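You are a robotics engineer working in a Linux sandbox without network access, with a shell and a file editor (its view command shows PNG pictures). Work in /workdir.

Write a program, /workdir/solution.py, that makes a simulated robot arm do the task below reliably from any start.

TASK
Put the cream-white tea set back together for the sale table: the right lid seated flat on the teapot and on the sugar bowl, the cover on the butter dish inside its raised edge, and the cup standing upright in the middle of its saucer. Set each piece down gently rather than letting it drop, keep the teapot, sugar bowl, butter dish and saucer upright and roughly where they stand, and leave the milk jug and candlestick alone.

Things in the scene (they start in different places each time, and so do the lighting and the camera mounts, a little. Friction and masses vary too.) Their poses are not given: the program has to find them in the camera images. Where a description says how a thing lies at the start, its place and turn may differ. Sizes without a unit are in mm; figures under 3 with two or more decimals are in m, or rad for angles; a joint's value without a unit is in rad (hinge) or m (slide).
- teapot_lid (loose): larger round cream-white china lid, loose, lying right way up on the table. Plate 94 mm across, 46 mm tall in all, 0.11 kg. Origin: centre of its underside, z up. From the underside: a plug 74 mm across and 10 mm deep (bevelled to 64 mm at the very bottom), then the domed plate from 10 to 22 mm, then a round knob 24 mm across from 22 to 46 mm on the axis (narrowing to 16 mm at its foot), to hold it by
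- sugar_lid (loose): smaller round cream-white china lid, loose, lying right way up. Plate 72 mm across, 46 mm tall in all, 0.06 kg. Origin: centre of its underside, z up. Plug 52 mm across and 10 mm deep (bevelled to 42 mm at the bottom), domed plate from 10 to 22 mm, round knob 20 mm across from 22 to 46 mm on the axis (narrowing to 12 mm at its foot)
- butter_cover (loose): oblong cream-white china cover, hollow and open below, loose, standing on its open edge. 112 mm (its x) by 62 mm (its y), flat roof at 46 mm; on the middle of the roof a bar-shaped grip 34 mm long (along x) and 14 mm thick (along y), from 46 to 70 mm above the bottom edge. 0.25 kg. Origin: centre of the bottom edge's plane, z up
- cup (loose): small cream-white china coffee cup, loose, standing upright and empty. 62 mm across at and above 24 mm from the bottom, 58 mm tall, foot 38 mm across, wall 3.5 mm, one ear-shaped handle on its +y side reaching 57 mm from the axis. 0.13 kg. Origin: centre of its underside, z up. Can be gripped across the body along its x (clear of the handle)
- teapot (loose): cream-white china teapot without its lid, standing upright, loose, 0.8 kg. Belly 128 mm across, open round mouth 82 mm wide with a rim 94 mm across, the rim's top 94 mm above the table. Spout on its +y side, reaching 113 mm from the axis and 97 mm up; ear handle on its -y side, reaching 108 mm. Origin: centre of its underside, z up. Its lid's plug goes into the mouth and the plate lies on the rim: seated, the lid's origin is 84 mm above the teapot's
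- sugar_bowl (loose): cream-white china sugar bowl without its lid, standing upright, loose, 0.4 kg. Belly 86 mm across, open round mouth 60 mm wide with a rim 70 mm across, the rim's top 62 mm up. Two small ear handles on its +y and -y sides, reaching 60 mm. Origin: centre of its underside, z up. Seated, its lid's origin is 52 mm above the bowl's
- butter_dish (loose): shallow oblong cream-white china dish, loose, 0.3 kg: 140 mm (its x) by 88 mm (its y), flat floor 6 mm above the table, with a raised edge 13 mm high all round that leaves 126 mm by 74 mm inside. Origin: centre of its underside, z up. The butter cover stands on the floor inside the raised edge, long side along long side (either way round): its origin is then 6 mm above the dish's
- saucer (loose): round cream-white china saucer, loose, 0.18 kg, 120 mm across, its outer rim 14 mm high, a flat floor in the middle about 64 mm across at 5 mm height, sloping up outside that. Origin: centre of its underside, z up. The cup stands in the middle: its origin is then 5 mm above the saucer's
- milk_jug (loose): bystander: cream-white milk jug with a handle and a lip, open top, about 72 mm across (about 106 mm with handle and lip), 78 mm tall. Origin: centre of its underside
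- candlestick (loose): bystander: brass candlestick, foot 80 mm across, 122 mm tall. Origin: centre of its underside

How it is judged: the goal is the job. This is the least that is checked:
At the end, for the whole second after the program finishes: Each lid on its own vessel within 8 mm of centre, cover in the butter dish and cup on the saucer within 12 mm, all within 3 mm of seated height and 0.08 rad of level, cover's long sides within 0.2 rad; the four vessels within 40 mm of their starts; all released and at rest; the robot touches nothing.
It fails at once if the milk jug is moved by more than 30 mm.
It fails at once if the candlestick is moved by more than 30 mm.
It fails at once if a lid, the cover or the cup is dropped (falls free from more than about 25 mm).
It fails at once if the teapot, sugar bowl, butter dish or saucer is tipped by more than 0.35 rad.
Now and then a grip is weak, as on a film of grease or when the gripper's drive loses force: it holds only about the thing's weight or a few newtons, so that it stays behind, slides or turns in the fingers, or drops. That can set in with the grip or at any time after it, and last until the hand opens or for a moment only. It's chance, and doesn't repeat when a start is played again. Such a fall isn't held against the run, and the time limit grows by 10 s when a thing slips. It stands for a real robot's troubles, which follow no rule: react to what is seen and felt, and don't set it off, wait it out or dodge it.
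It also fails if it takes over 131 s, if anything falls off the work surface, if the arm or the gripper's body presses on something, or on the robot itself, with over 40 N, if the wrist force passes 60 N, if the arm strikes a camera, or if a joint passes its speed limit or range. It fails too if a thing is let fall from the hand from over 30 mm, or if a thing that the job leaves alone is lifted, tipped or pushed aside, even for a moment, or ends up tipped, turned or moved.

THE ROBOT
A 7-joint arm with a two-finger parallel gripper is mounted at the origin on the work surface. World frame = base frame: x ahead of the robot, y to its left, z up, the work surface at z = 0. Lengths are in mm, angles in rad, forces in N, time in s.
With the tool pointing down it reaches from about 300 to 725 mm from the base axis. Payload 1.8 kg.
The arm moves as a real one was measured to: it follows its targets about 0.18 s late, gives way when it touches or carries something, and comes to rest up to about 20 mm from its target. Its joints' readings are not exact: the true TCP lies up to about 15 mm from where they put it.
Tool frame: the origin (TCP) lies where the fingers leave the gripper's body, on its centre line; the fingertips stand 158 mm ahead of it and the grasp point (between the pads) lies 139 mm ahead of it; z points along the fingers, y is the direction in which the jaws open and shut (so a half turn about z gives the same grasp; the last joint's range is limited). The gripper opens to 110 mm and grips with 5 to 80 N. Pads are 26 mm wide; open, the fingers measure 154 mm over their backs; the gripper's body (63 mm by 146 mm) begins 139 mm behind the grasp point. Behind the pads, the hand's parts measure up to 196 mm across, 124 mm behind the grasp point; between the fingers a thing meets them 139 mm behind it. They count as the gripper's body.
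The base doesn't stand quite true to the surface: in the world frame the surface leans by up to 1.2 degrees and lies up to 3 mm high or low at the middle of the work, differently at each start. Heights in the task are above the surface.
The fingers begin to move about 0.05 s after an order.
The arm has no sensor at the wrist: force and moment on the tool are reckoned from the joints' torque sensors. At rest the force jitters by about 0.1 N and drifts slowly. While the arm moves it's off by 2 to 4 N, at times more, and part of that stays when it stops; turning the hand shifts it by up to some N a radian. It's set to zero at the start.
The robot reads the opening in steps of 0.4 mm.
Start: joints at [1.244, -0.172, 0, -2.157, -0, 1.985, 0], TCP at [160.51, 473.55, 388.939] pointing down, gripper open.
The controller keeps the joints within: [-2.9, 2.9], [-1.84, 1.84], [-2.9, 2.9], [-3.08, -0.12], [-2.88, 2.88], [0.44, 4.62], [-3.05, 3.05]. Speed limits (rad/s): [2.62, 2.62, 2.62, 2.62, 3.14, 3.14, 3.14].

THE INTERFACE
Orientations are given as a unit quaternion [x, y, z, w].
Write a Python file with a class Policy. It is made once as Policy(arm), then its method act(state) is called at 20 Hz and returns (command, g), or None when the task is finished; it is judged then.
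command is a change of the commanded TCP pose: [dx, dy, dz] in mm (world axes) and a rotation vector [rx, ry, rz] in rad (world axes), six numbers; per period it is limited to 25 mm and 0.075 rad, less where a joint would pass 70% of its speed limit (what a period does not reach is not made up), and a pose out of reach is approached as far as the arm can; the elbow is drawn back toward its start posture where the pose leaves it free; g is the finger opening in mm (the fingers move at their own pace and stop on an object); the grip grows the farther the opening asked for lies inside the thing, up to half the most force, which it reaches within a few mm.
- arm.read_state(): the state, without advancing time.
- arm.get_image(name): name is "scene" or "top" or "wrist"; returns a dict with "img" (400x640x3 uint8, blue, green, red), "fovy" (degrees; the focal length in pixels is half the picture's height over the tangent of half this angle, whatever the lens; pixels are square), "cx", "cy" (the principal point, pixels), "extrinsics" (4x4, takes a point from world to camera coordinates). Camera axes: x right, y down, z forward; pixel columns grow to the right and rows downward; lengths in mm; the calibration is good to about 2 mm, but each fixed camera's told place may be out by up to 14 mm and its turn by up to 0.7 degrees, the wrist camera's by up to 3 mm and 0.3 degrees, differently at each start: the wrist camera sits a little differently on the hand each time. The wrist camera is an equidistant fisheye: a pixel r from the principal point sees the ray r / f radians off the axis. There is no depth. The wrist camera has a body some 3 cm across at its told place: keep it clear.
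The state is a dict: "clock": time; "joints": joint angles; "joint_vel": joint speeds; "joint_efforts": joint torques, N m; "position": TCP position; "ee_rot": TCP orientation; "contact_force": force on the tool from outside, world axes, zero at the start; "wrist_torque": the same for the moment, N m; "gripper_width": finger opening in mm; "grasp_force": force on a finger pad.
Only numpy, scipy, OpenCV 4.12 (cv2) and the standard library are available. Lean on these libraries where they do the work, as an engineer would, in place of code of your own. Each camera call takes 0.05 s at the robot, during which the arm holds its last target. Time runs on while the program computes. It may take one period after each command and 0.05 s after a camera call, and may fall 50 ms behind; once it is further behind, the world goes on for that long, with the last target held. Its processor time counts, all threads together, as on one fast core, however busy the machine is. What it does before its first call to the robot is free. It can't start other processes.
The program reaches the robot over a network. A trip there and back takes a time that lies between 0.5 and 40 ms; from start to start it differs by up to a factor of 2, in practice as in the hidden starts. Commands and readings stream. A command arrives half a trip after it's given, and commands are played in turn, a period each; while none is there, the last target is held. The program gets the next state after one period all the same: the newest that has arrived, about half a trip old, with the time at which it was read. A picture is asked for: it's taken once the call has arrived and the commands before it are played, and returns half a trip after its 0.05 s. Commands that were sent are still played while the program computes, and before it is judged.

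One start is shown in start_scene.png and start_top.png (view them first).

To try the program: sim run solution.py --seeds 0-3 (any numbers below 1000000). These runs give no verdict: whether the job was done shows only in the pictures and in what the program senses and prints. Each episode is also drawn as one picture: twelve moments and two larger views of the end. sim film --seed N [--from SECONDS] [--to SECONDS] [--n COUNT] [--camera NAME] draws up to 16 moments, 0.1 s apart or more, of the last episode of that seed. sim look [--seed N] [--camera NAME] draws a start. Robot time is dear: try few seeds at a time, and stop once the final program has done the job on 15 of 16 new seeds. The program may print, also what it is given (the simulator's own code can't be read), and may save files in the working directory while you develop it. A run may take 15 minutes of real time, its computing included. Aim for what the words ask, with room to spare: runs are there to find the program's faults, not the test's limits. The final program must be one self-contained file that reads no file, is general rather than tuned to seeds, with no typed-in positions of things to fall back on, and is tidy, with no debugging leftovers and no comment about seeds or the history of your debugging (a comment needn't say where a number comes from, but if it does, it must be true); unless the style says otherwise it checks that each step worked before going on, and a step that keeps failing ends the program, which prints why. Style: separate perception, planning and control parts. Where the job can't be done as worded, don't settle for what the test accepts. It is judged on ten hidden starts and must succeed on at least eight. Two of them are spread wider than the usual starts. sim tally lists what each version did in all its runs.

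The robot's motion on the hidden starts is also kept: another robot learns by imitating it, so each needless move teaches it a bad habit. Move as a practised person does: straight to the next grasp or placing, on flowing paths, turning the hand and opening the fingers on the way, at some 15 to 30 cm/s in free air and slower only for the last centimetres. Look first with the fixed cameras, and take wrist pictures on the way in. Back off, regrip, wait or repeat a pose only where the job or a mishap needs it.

View /workdir/start_scene.png

View /workdir/start_top.png

```bash
cd /workdir; ls -la; sim --help; sim run --help; sim look --help; sim film --help; nproc; python3 -V; python3 -c "import numpy,scipy,cv2;print(numpy.__version__,scipy.__version__,cv2.__version__)"
```

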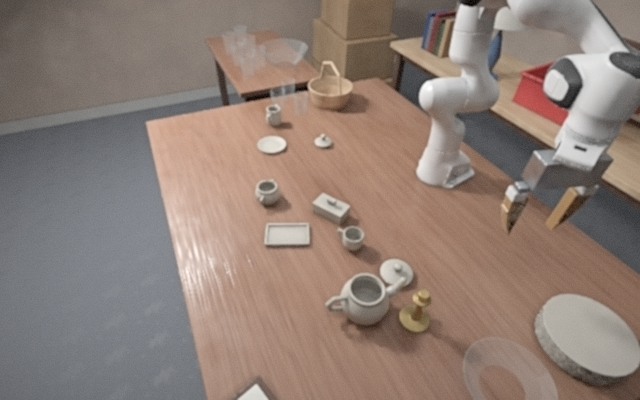

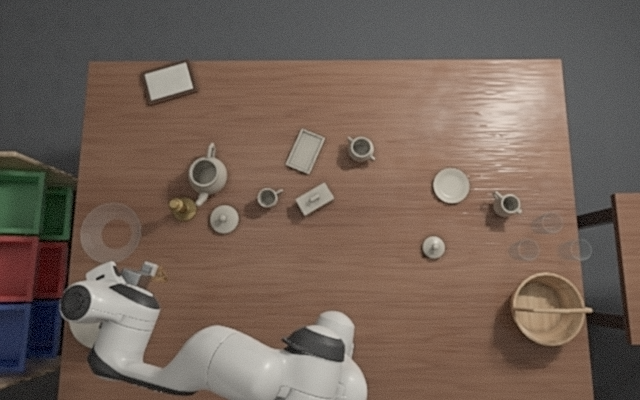

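```text
total 732
drwxr-xr-x  3 agent agent   4096 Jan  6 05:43 .
drwxr-xr-x 23 root  root    4096 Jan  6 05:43 ..
drwxr-xr-x  2 agent agent   4096 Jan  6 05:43 pics
-rw-r--r--  1 agent agent 349129 Jan  1  1970 start_scene.png
-rw-r--r--  1 agent agent 380971 Jan  1  1970 start_top.png
usage: sim [-h] {run,look,film,tally} ...

positional arguments:
  {run,look,film,tally}

options:
  -h, --help            show this help message and exit
usage: sim run [-h] [--seeds SEEDS] [--film] program

positional arguments:
  program

options:
  -h, --help     show this help message and exit
  --seeds SEEDS
  --film
usage: sim look [-h] [--seed SEED] [--camera CAMERA]

options:
  -h, --help       show this help message and exit
  --seed SEED
  --camera CAMERA
usage: sim film [-h] [--seed SEED] [--from START] [--to STOP] [--n N]
                [--camera CAMERA]

options:
  -h, --help       show this help message and exit
  --seed SEED
  --from START
  --to STOP
  --n N
  --camera CAMERA
4
Python 3.13.15
2.3.5 1.16.1 4.12.0
```

```bash
cd /workdir; for s in 1 2 3; do sim look --seed $s; done; sim look --seed 1 --camera wrist; sim look --seed 1 --camera top; ls -la pics; sim tally
```

```text
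picture: /workdir/pics/look_1.png
picture: /workdir/pics/look_2.png
picture: /workdir/pics/look_3.png
picture: /workdir/pics/look_4.png
picture: /workdir/pics/look_5.png
total 1704
drwxr-xr-x 2 agent agent   4096 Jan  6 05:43 .
drwxr-xr-x 3 agent agent   4096 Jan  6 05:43 ..
-rw-r--r-- 1 agent agent 354565 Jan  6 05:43 look_1.png
-rw-r--r-- 1 agent agent 346965 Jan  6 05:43 look_2.png
-rw-r--r-- 1 agent agent 345360 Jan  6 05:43 look_3.png
-rw-r--r-- 1 agent agent 313669 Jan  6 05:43 look_4.png
-rw-r--r-- 1 agent agent 366973 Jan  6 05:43 look_5.png
no runs yet
```

View /workdir/pics/look_1.png

View /workdir/pics/look_2.png

View /workdir/pics/look_4.png

View /workdir/pics/look_5.png

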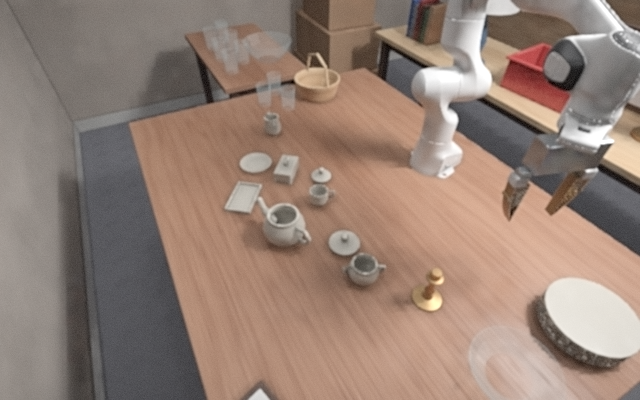

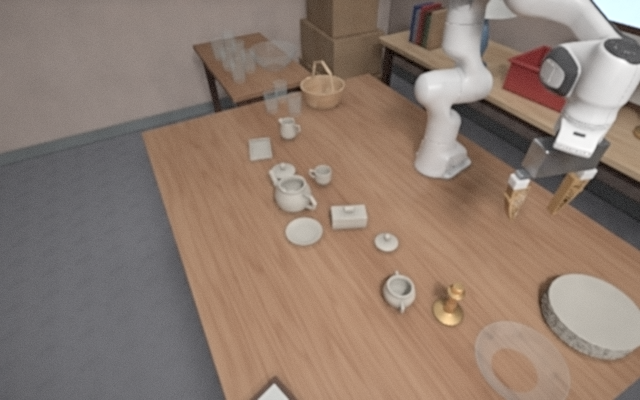

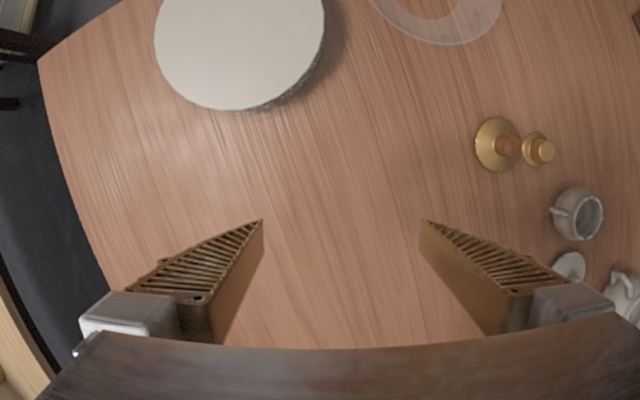

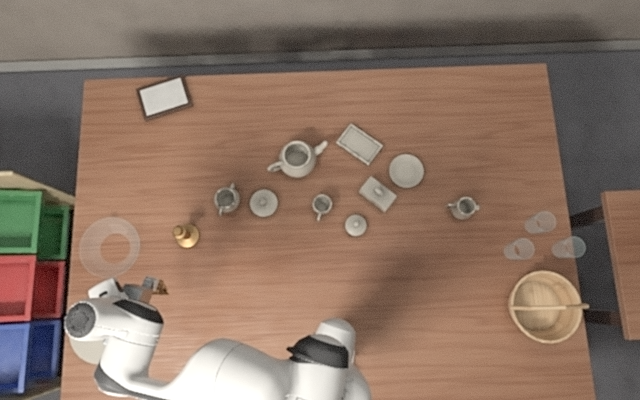

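```bash
mkdir -p /workdir/dev/data; cd /workdir; cat > dev/cap.py <<'E'
import numpy as np, pickle, os, time
class Policy:
    def __init__(s, arm): s.arm=arm
    def act(s, st):
        d={n:s.arm.get_image(n) for n in ("top","scene","wrist")}
        d['state']=st
        k=len(os.listdir('/workdir/dev/data'))
        pickle.dump(d,open('/workdir/dev/data/start_%d.pkl'%time.time_ns(),'wb'))
        if k==0:
            np.set_printoptions(precision=4,suppress=True)
            print(st)
            for n in ("top","scene","wrist"): print(n,{a:b for a,b in d[n].items() if a!='img'})
        return None
E
time sim run dev/cap.py --seeds 0-0; ls dev/data
```

```text
seed 0: ran (1.49 s)
  peaks (forces smoothed over 0.04 s; joint_speed as a share of its limit): {'wrist_N': 0.03, 'joint_speed': 0.0}
  printed:
    {'clock': 0.0, 'joints': array([ 1.244 , -0.1624,  0.    , -2.1564,  0.    ,  1.9854,  0.    ]), 'joint_vel': array([-0.0021, -0.0005, -0.0016,  0.    ,  0.001 ,  0.0029,  0.0001]), 'joint_efforts': array([ -0.1207, -28.9692,  -0.3047,  25.8328,   0.7387,   2.7943,
            -0.0305]), 'position': array([160.7216, 474.1805, 384.416 ]), 'ee_rot': array([ 0.8127,  0.5827, -0.0035,  0.0025]), 'contact_force': array([0., 0., 0.]), 'wrist_torque': array([-0.0044, -0.0028, -0.0066]), 'grasp_force': 0.0, 'gripper_width': 110.376}
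    top {'fovy': 46.45619747378799, 'cx': 321.1289828160228, 'cy': 196.0366332205584, 'extrinsics': array([[  -0.0269,   -0.9995,   -0.0139,    2.5586],
           [  -0.9799,    0.0291,   -0.1972,  505.8717],
           [   0.1975,    0.0083,   -0.9803, 1490.2279],
           [   0.    ,    0.    ,    0.    ,    1.    ]])}
    scene {'fovy': 58.3035747901245, 'cx': 317.1922393136985, 'cy': 201.8902048380236, 'extrinsics': array([[  -0.8899,    0.4558,    0.0189,  426.2948],
           [   0.3115,    0.6374,   -0.7048, -132.6327],
           [  -0.3333,   -0.6213,   -0.7091, 1424.2925],
           [   0.    ,    0.    ,    0.    ,    1.    ]])}
    wrist {'fovy': 61.95819997268192, 'cx': 319.8707277417366, 'cy': 203.83416296186363, 'extrinsics': array([[  0.9473,  -0.3204,   0.0002,  16.4   ],
           [ -0.3129,  -0.925 ,   0.2154, 460.0792],
           [ -0.0689,  -0.2041,  -0.9765, 559.7688],
           [  0.    ,   0.    ,   0.    ,   1.    ]])}
1 run
start_1799214254235925783.pkl

real	0m4.613s
user	0m0.022s
sys	0m0.018s
```

```bash
cd /workdir; time sim run dev/cap.py --seeds 1-23 | tail -3; ls pics | head -40; cd dev/data; i=0; for f in start_1*.pkl; do mv $f s$(printf %02d $i).pkl; i=$((i+1)); done; cd ..; python3 - <<'E'
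import pickle,cv2,numpy as np
from scipy.spatial.transform import Rotation as R
np.set_printoptions(precision=3,suppress=True,linewidth=200)
D=[pickle.load(open(f'data/s{i:02d}.pkl','rb')) for i in range(24)]
for k in range(2):
  cv2.imwrite(f'top{k}.png',np.vstack([np.hstack([D[k*12+r*3+c]['top']['img'][60:330] for c in range(3)]) for r in range(4)]))
for d in D:
    s=d['state'];T=np.eye(4);T[:3,:3]=R.from_quat(s['ee_rot']).as_matrix();T[:3,3]=s['position']
    C=np.linalg.inv(T)@np.linalg.inv(d['wrist']['extrinsics'])
    print(np.linalg.inv(d['top']['extrinsics'])[:3,3],np.linalg.inv(d['scene']['extrinsics'])[:3,3],C[:3,3],C[:3,2],round(d['wrist']['fovy'],2),round(d['top']['fovy'],2),s['position'])
print(C)
E
```

```text
seed 23: ran (1.48 s)
  peaks (forces smoothed over 0.04 s; joint_speed as a share of its limit): {'wrist_N': 0.06, 'joint_speed': 0.0}
23 run
look_1.png
look_2.png
look_3.png
look_4.png
look_5.png
[ 201.433  -24.503 1560.614] [895.426 775.13  908.468] [ 68.614 -16.834 -63.708] [-0.207  0.     0.978] 61.96 46.46 [160.722 474.18  384.416]
[ 199.587    8.189 1577.753] [915.379 767.045 843.444] [ 68.613 -16.834 -63.708] [-0.207  0.     0.978] 61.96 46.46 [160.727 474.187 384.388]
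[ 186.353   -2.419 1585.401] [908.742 785.572 886.92 ] [ 68.615 -16.833 -63.703] [-0.207  0.     0.978] 61.96 46.46 [160.72  474.181 384.421]
[ 172.624   -5.818 1577.679] [896.164 779.086 887.176] [ 68.614 -16.835 -63.708] [-0.207  0.     0.978] 61.96 46.46 [160.748 474.171 384.417]
[ 194.706   -2.242 1579.301] [920.749 809.933 878.663] [ 68.611 -16.832 -63.706] [-0.207  0.     0.978] 61.96 46.46 [160.724 474.19  384.389]
[ 188.174  -11.156 1561.917] [905.58  762.823 892.007] [ 68.618 -16.835 -63.707] [-0.207  0.     0.978] 61.96 46.46 [160.72  474.177 384.422]
[ 233.661  -13.782 1577.057] [911.319 783.042 887.991] [ 68.613 -16.836 -63.706] [-0.207  0.     0.978] 61.96 46.46 [160.727 474.186 384.399]
[ 153.681  -32.491 1556.745] [879.124 760.613 870.652] [ 68.613 -16.834 -63.711] [-0.207  0.     0.978] 61.96 46.46 [160.724 474.174 384.423]
[ 220.393   11.121 1577.011] [938.915 790.611 847.915] [ 68.615 -16.839 -63.702] [-0.207  0.     0.978] 61.96 46.46 [160.727 474.188 384.395]
[ 214.362   18.927 1584.477] [909.307 802.71  854.259] [ 68.614 -16.83  -63.697] [-0.207  0.     0.978] 61.96 46.46 [160.722 474.193 384.387]
[ 172.449   26.457 1563.546] [888.517 806.03  883.968] [ 68.615 -16.836 -63.709] [-0.207  0.     0.978] 61.96 46.46 [160.746 474.18  384.39 ]
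[ 236.638  -22.676 1589.728] [910.121 790.674 881.256] [ 68.613 -16.834 -63.708] [-0.207  0.     0.978] 61.96 46.46 [160.725 474.185 384.403]
[ 167.933    5.938 1581.351] [881.585 809.484 871.22 ] [ 68.616 -16.835 -63.706] [-0.207  0.     0.978] 61.96 46.46 [160.735 474.182 384.39 ]
[ 230.273   -4.872 1589.315] [925.688 787.635 881.87 ] [ 68.615 -16.833 -63.7  ] [-0.207  0.     0.978] 61.96 46.46 [160.722 474.186 384.403]
[ 193.107   22.238 1571.433] [903.533 787.898 869.58 ] [ 68.614 -16.841 -63.707] [-0.207  0.     0.978] 61.96 46.46 [160.743 474.181 384.392]
[ 183.792  -17.444 1580.352] [891.296 748.578 870.647] [ 68.613 -16.84  -63.709] [-0.207  0.     0.978] 61.96 46.46 [160.725 474.178 384.424]
[ 187.525   -5.932 1583.182] [924.379 795.363 853.164] [ 68.615 -16.834 -63.708] [-0.207  0.     0.978] 61.96 46.46 [160.723 474.19  384.383]
[ 204.127   -6.007 1564.495] [908.124 764.882 894.812] [ 68.615 -16.838 -63.7  ] [-0.207  0.     0.978] 61.96 46.46 [160.723 474.181 384.426]
[ 174.388  -19.378 1568.641] [893.865 788.934 866.064] [ 68.617 -16.837 -63.707] [-0.207  0.     0.978] 61.96 46.46 [160.744 474.173 384.41 ]
[ 197.379  -15.12  1568.084] [912.261 778.767 880.292] [ 68.618 -16.841 -63.702] [-0.207  0.     0.978] 61.96 46.46 [160.733 474.176 384.42 ]
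[ 191.378   40.121 1584.755] [894.721 783.387 892.442] [ 68.614 -16.835 -63.71 ] [-0.207  0.     0.978] 61.96 46.46 [160.747 474.18  384.385]
[ 237.297   35.025 1578.64 ] [909.672 773.669 886.731] [ 68.614 -16.833 -63.702] [-0.207  0.     0.978] 61.96 46.46 [160.726 474.191 384.378]
[ 189.409   -2.967 1556.869] [910.321 813.867 873.497] [ 68.613 -16.832 -63.706] [-0.207  0.     0.978] 61.96 46.46 [160.724 474.189 384.385]
[ 188.089   18.62  1588.942] [890.721 802.921 866.055] [ 68.616 -16.836 -63.708] [-0.207  0.     0.978] 61.96 46.46 [160.736 474.184 384.386]
[[  0.001  -0.978  -0.207  68.616]
 [  1.      0.001   0.    -16.836]
 [ -0.     -0.207   0.978 -63.708]
 [  0.      0.      0.      1.   ]]

real	0m32.069s
user	0m0.030s
sys	0m0.010s
```

View /workdir/dev/top0.png

View /workdir/dev/top1.png

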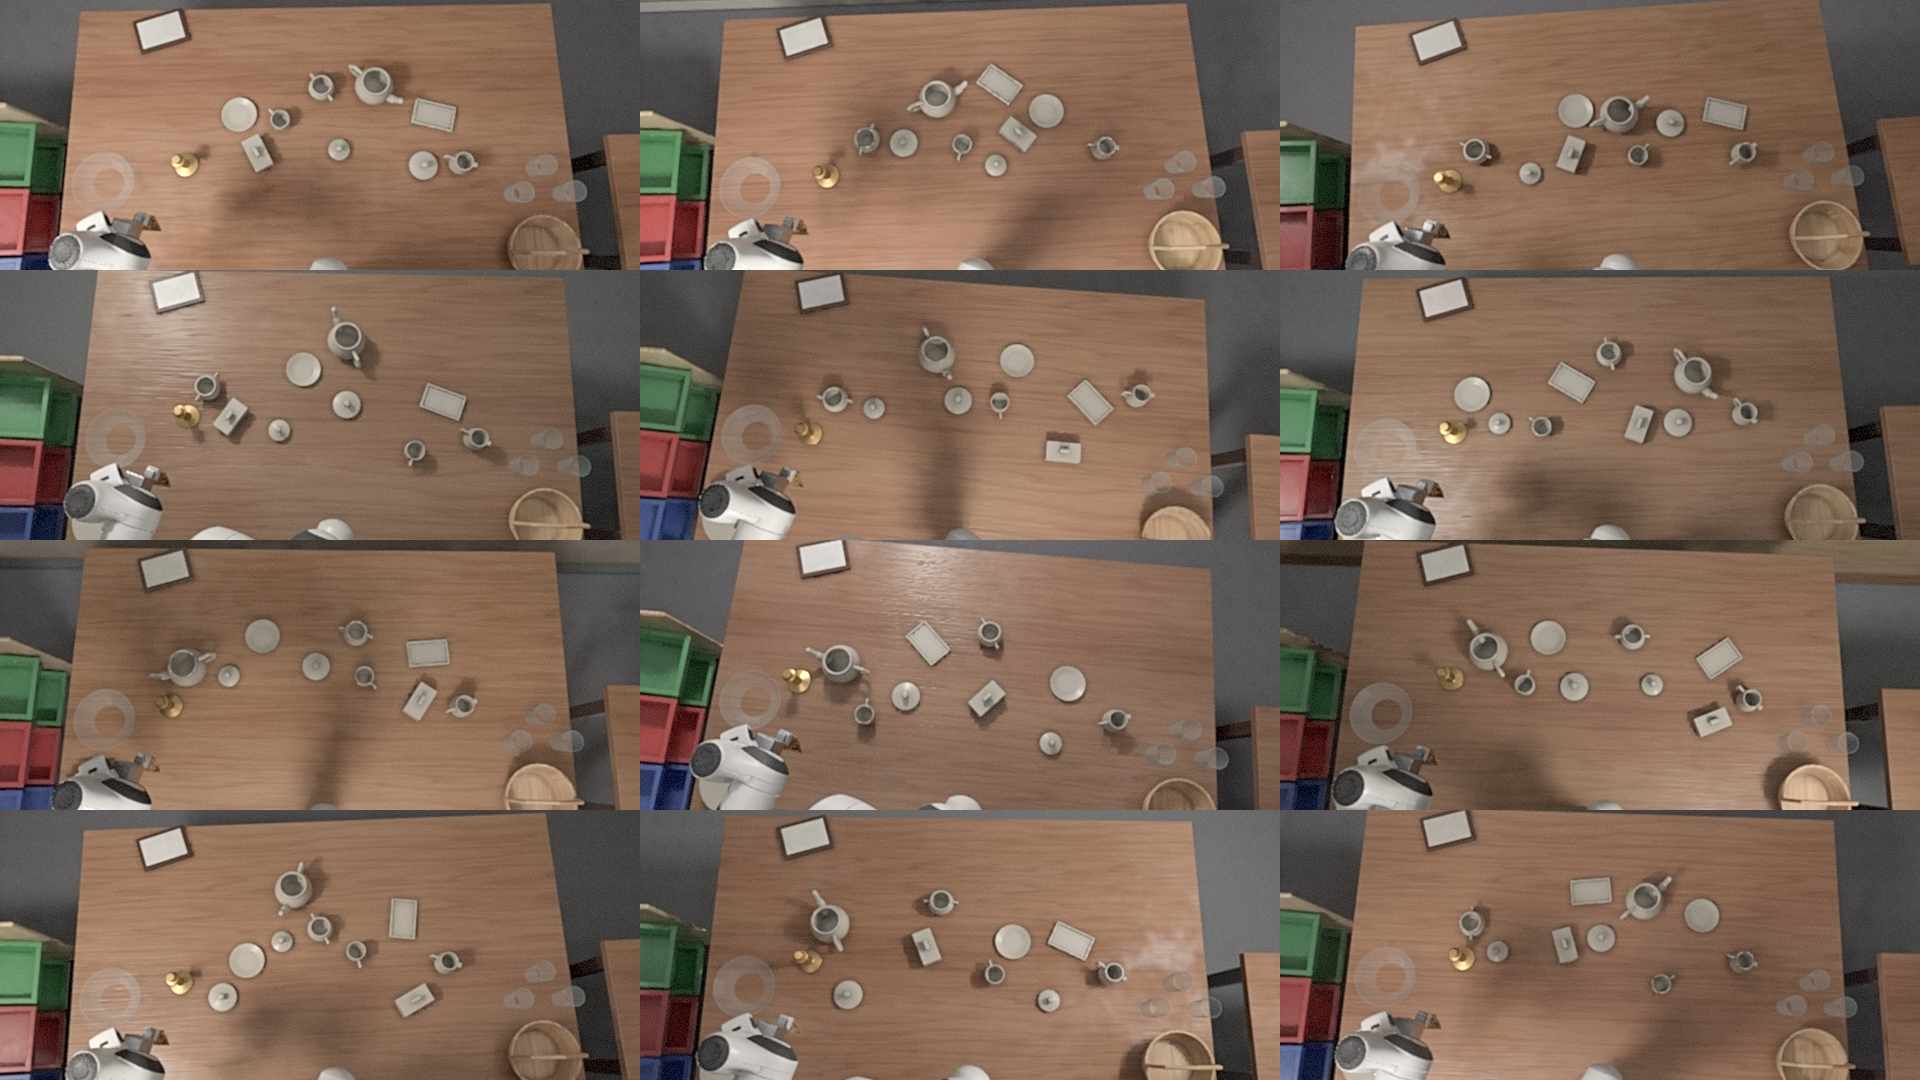

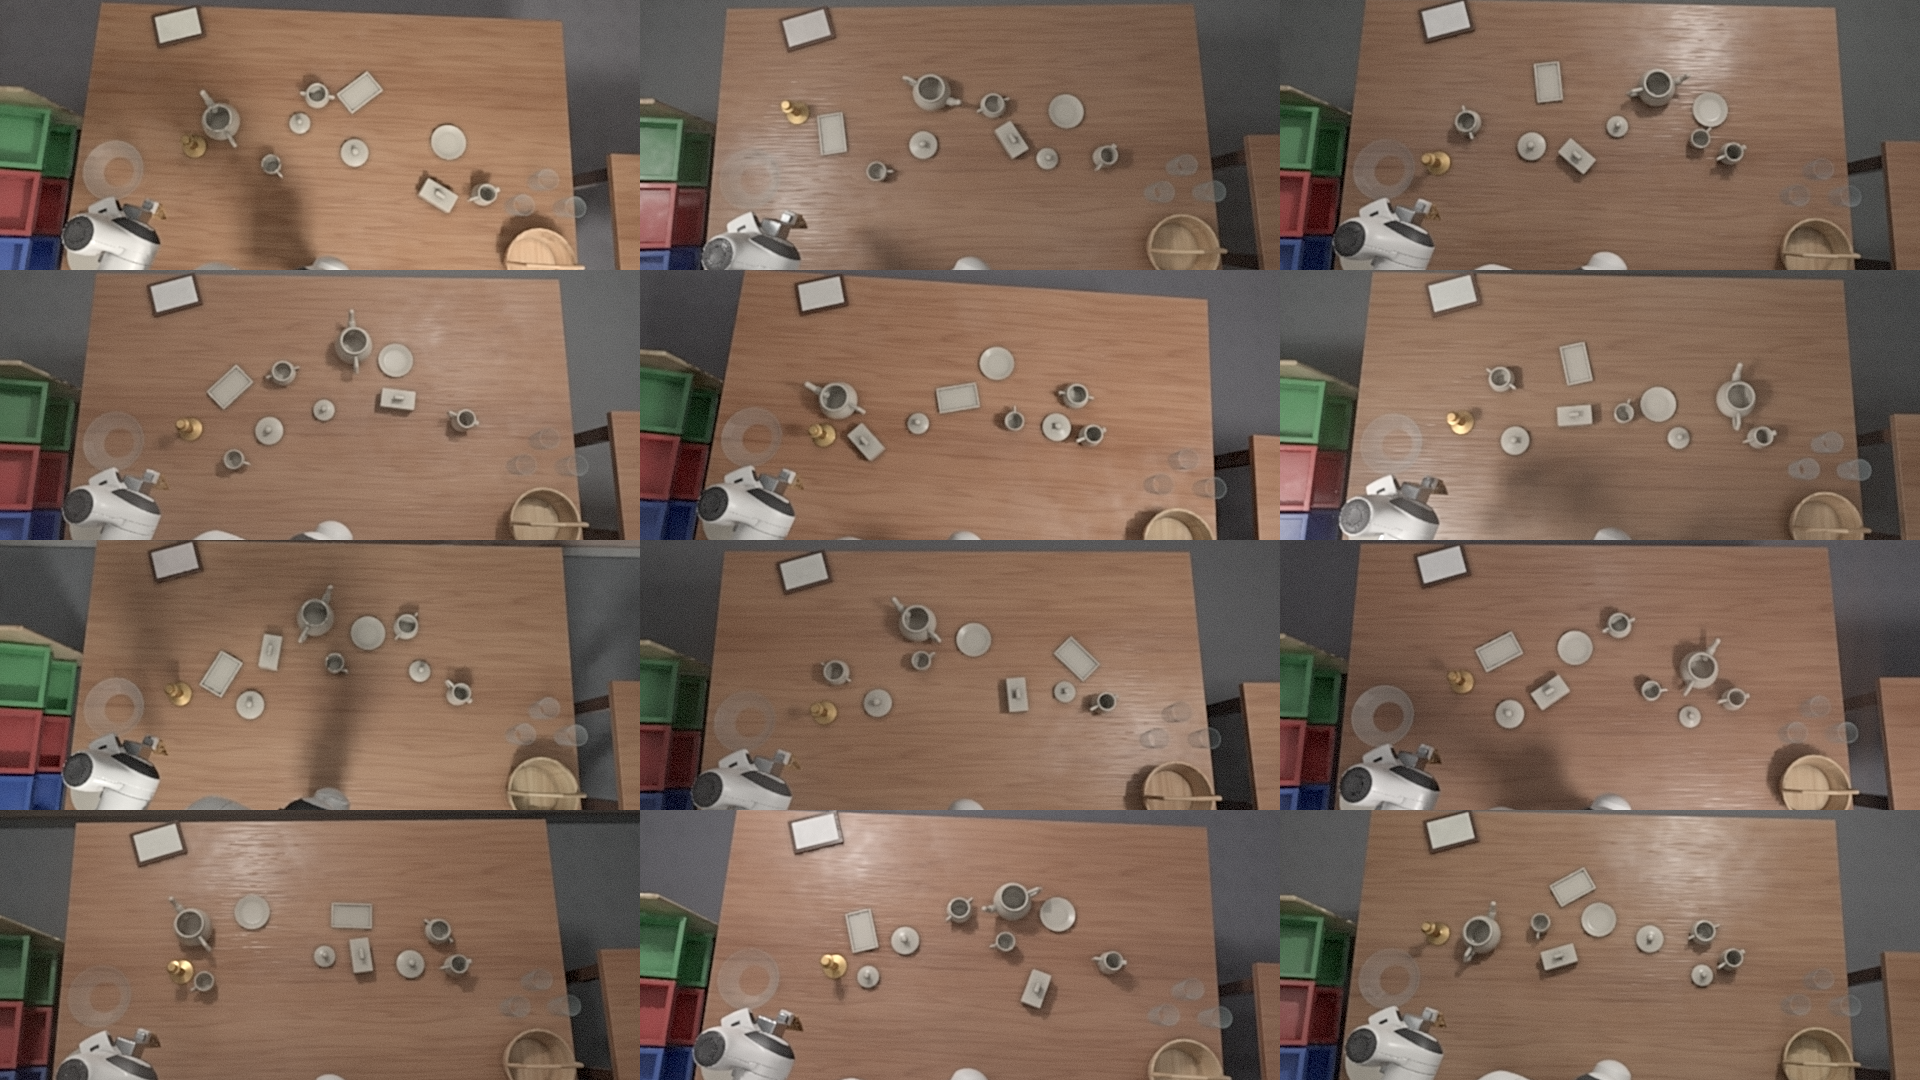

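```bash
cd /workdir/dev; python3 - <<'E'
import pickle,cv2,numpy as np
D=[pickle.load(open(f'data/s{i:02d}.pkl','rb')) for i in range(24)]
rows=[]
for i in (14,7,19):
    im=D[i]['top']['img'][110:270,150:520]
    f=cv2.GaussianBlur(im.astype(np.float32),(0,0),0.6)
    s=(f[...,2]-f[...,0])/(f[...,2]+f[...,0]+10)
    s=np.clip(s*800,0,255).astype(np.uint8)
    rows.append(np.hstack([im,cv2.cvtColor(s,cv2.COLOR_GRAY2BGR)]))
cv2.imwrite('a.png',cv2.resize(np.vstack(rows),None,fx=2.6,fy=2.6,interpolation=cv2.INTER_CUBIC))
im=D[0]['scene']['img'][90:370,190:520]
cv2.imwrite('b.png',cv2.resize(im,None,fx=4,fy=4,interpolation=cv2.INTER_CUBIC))
E
```

View /workdir/dev/a.png

View /workdir/dev/b.png

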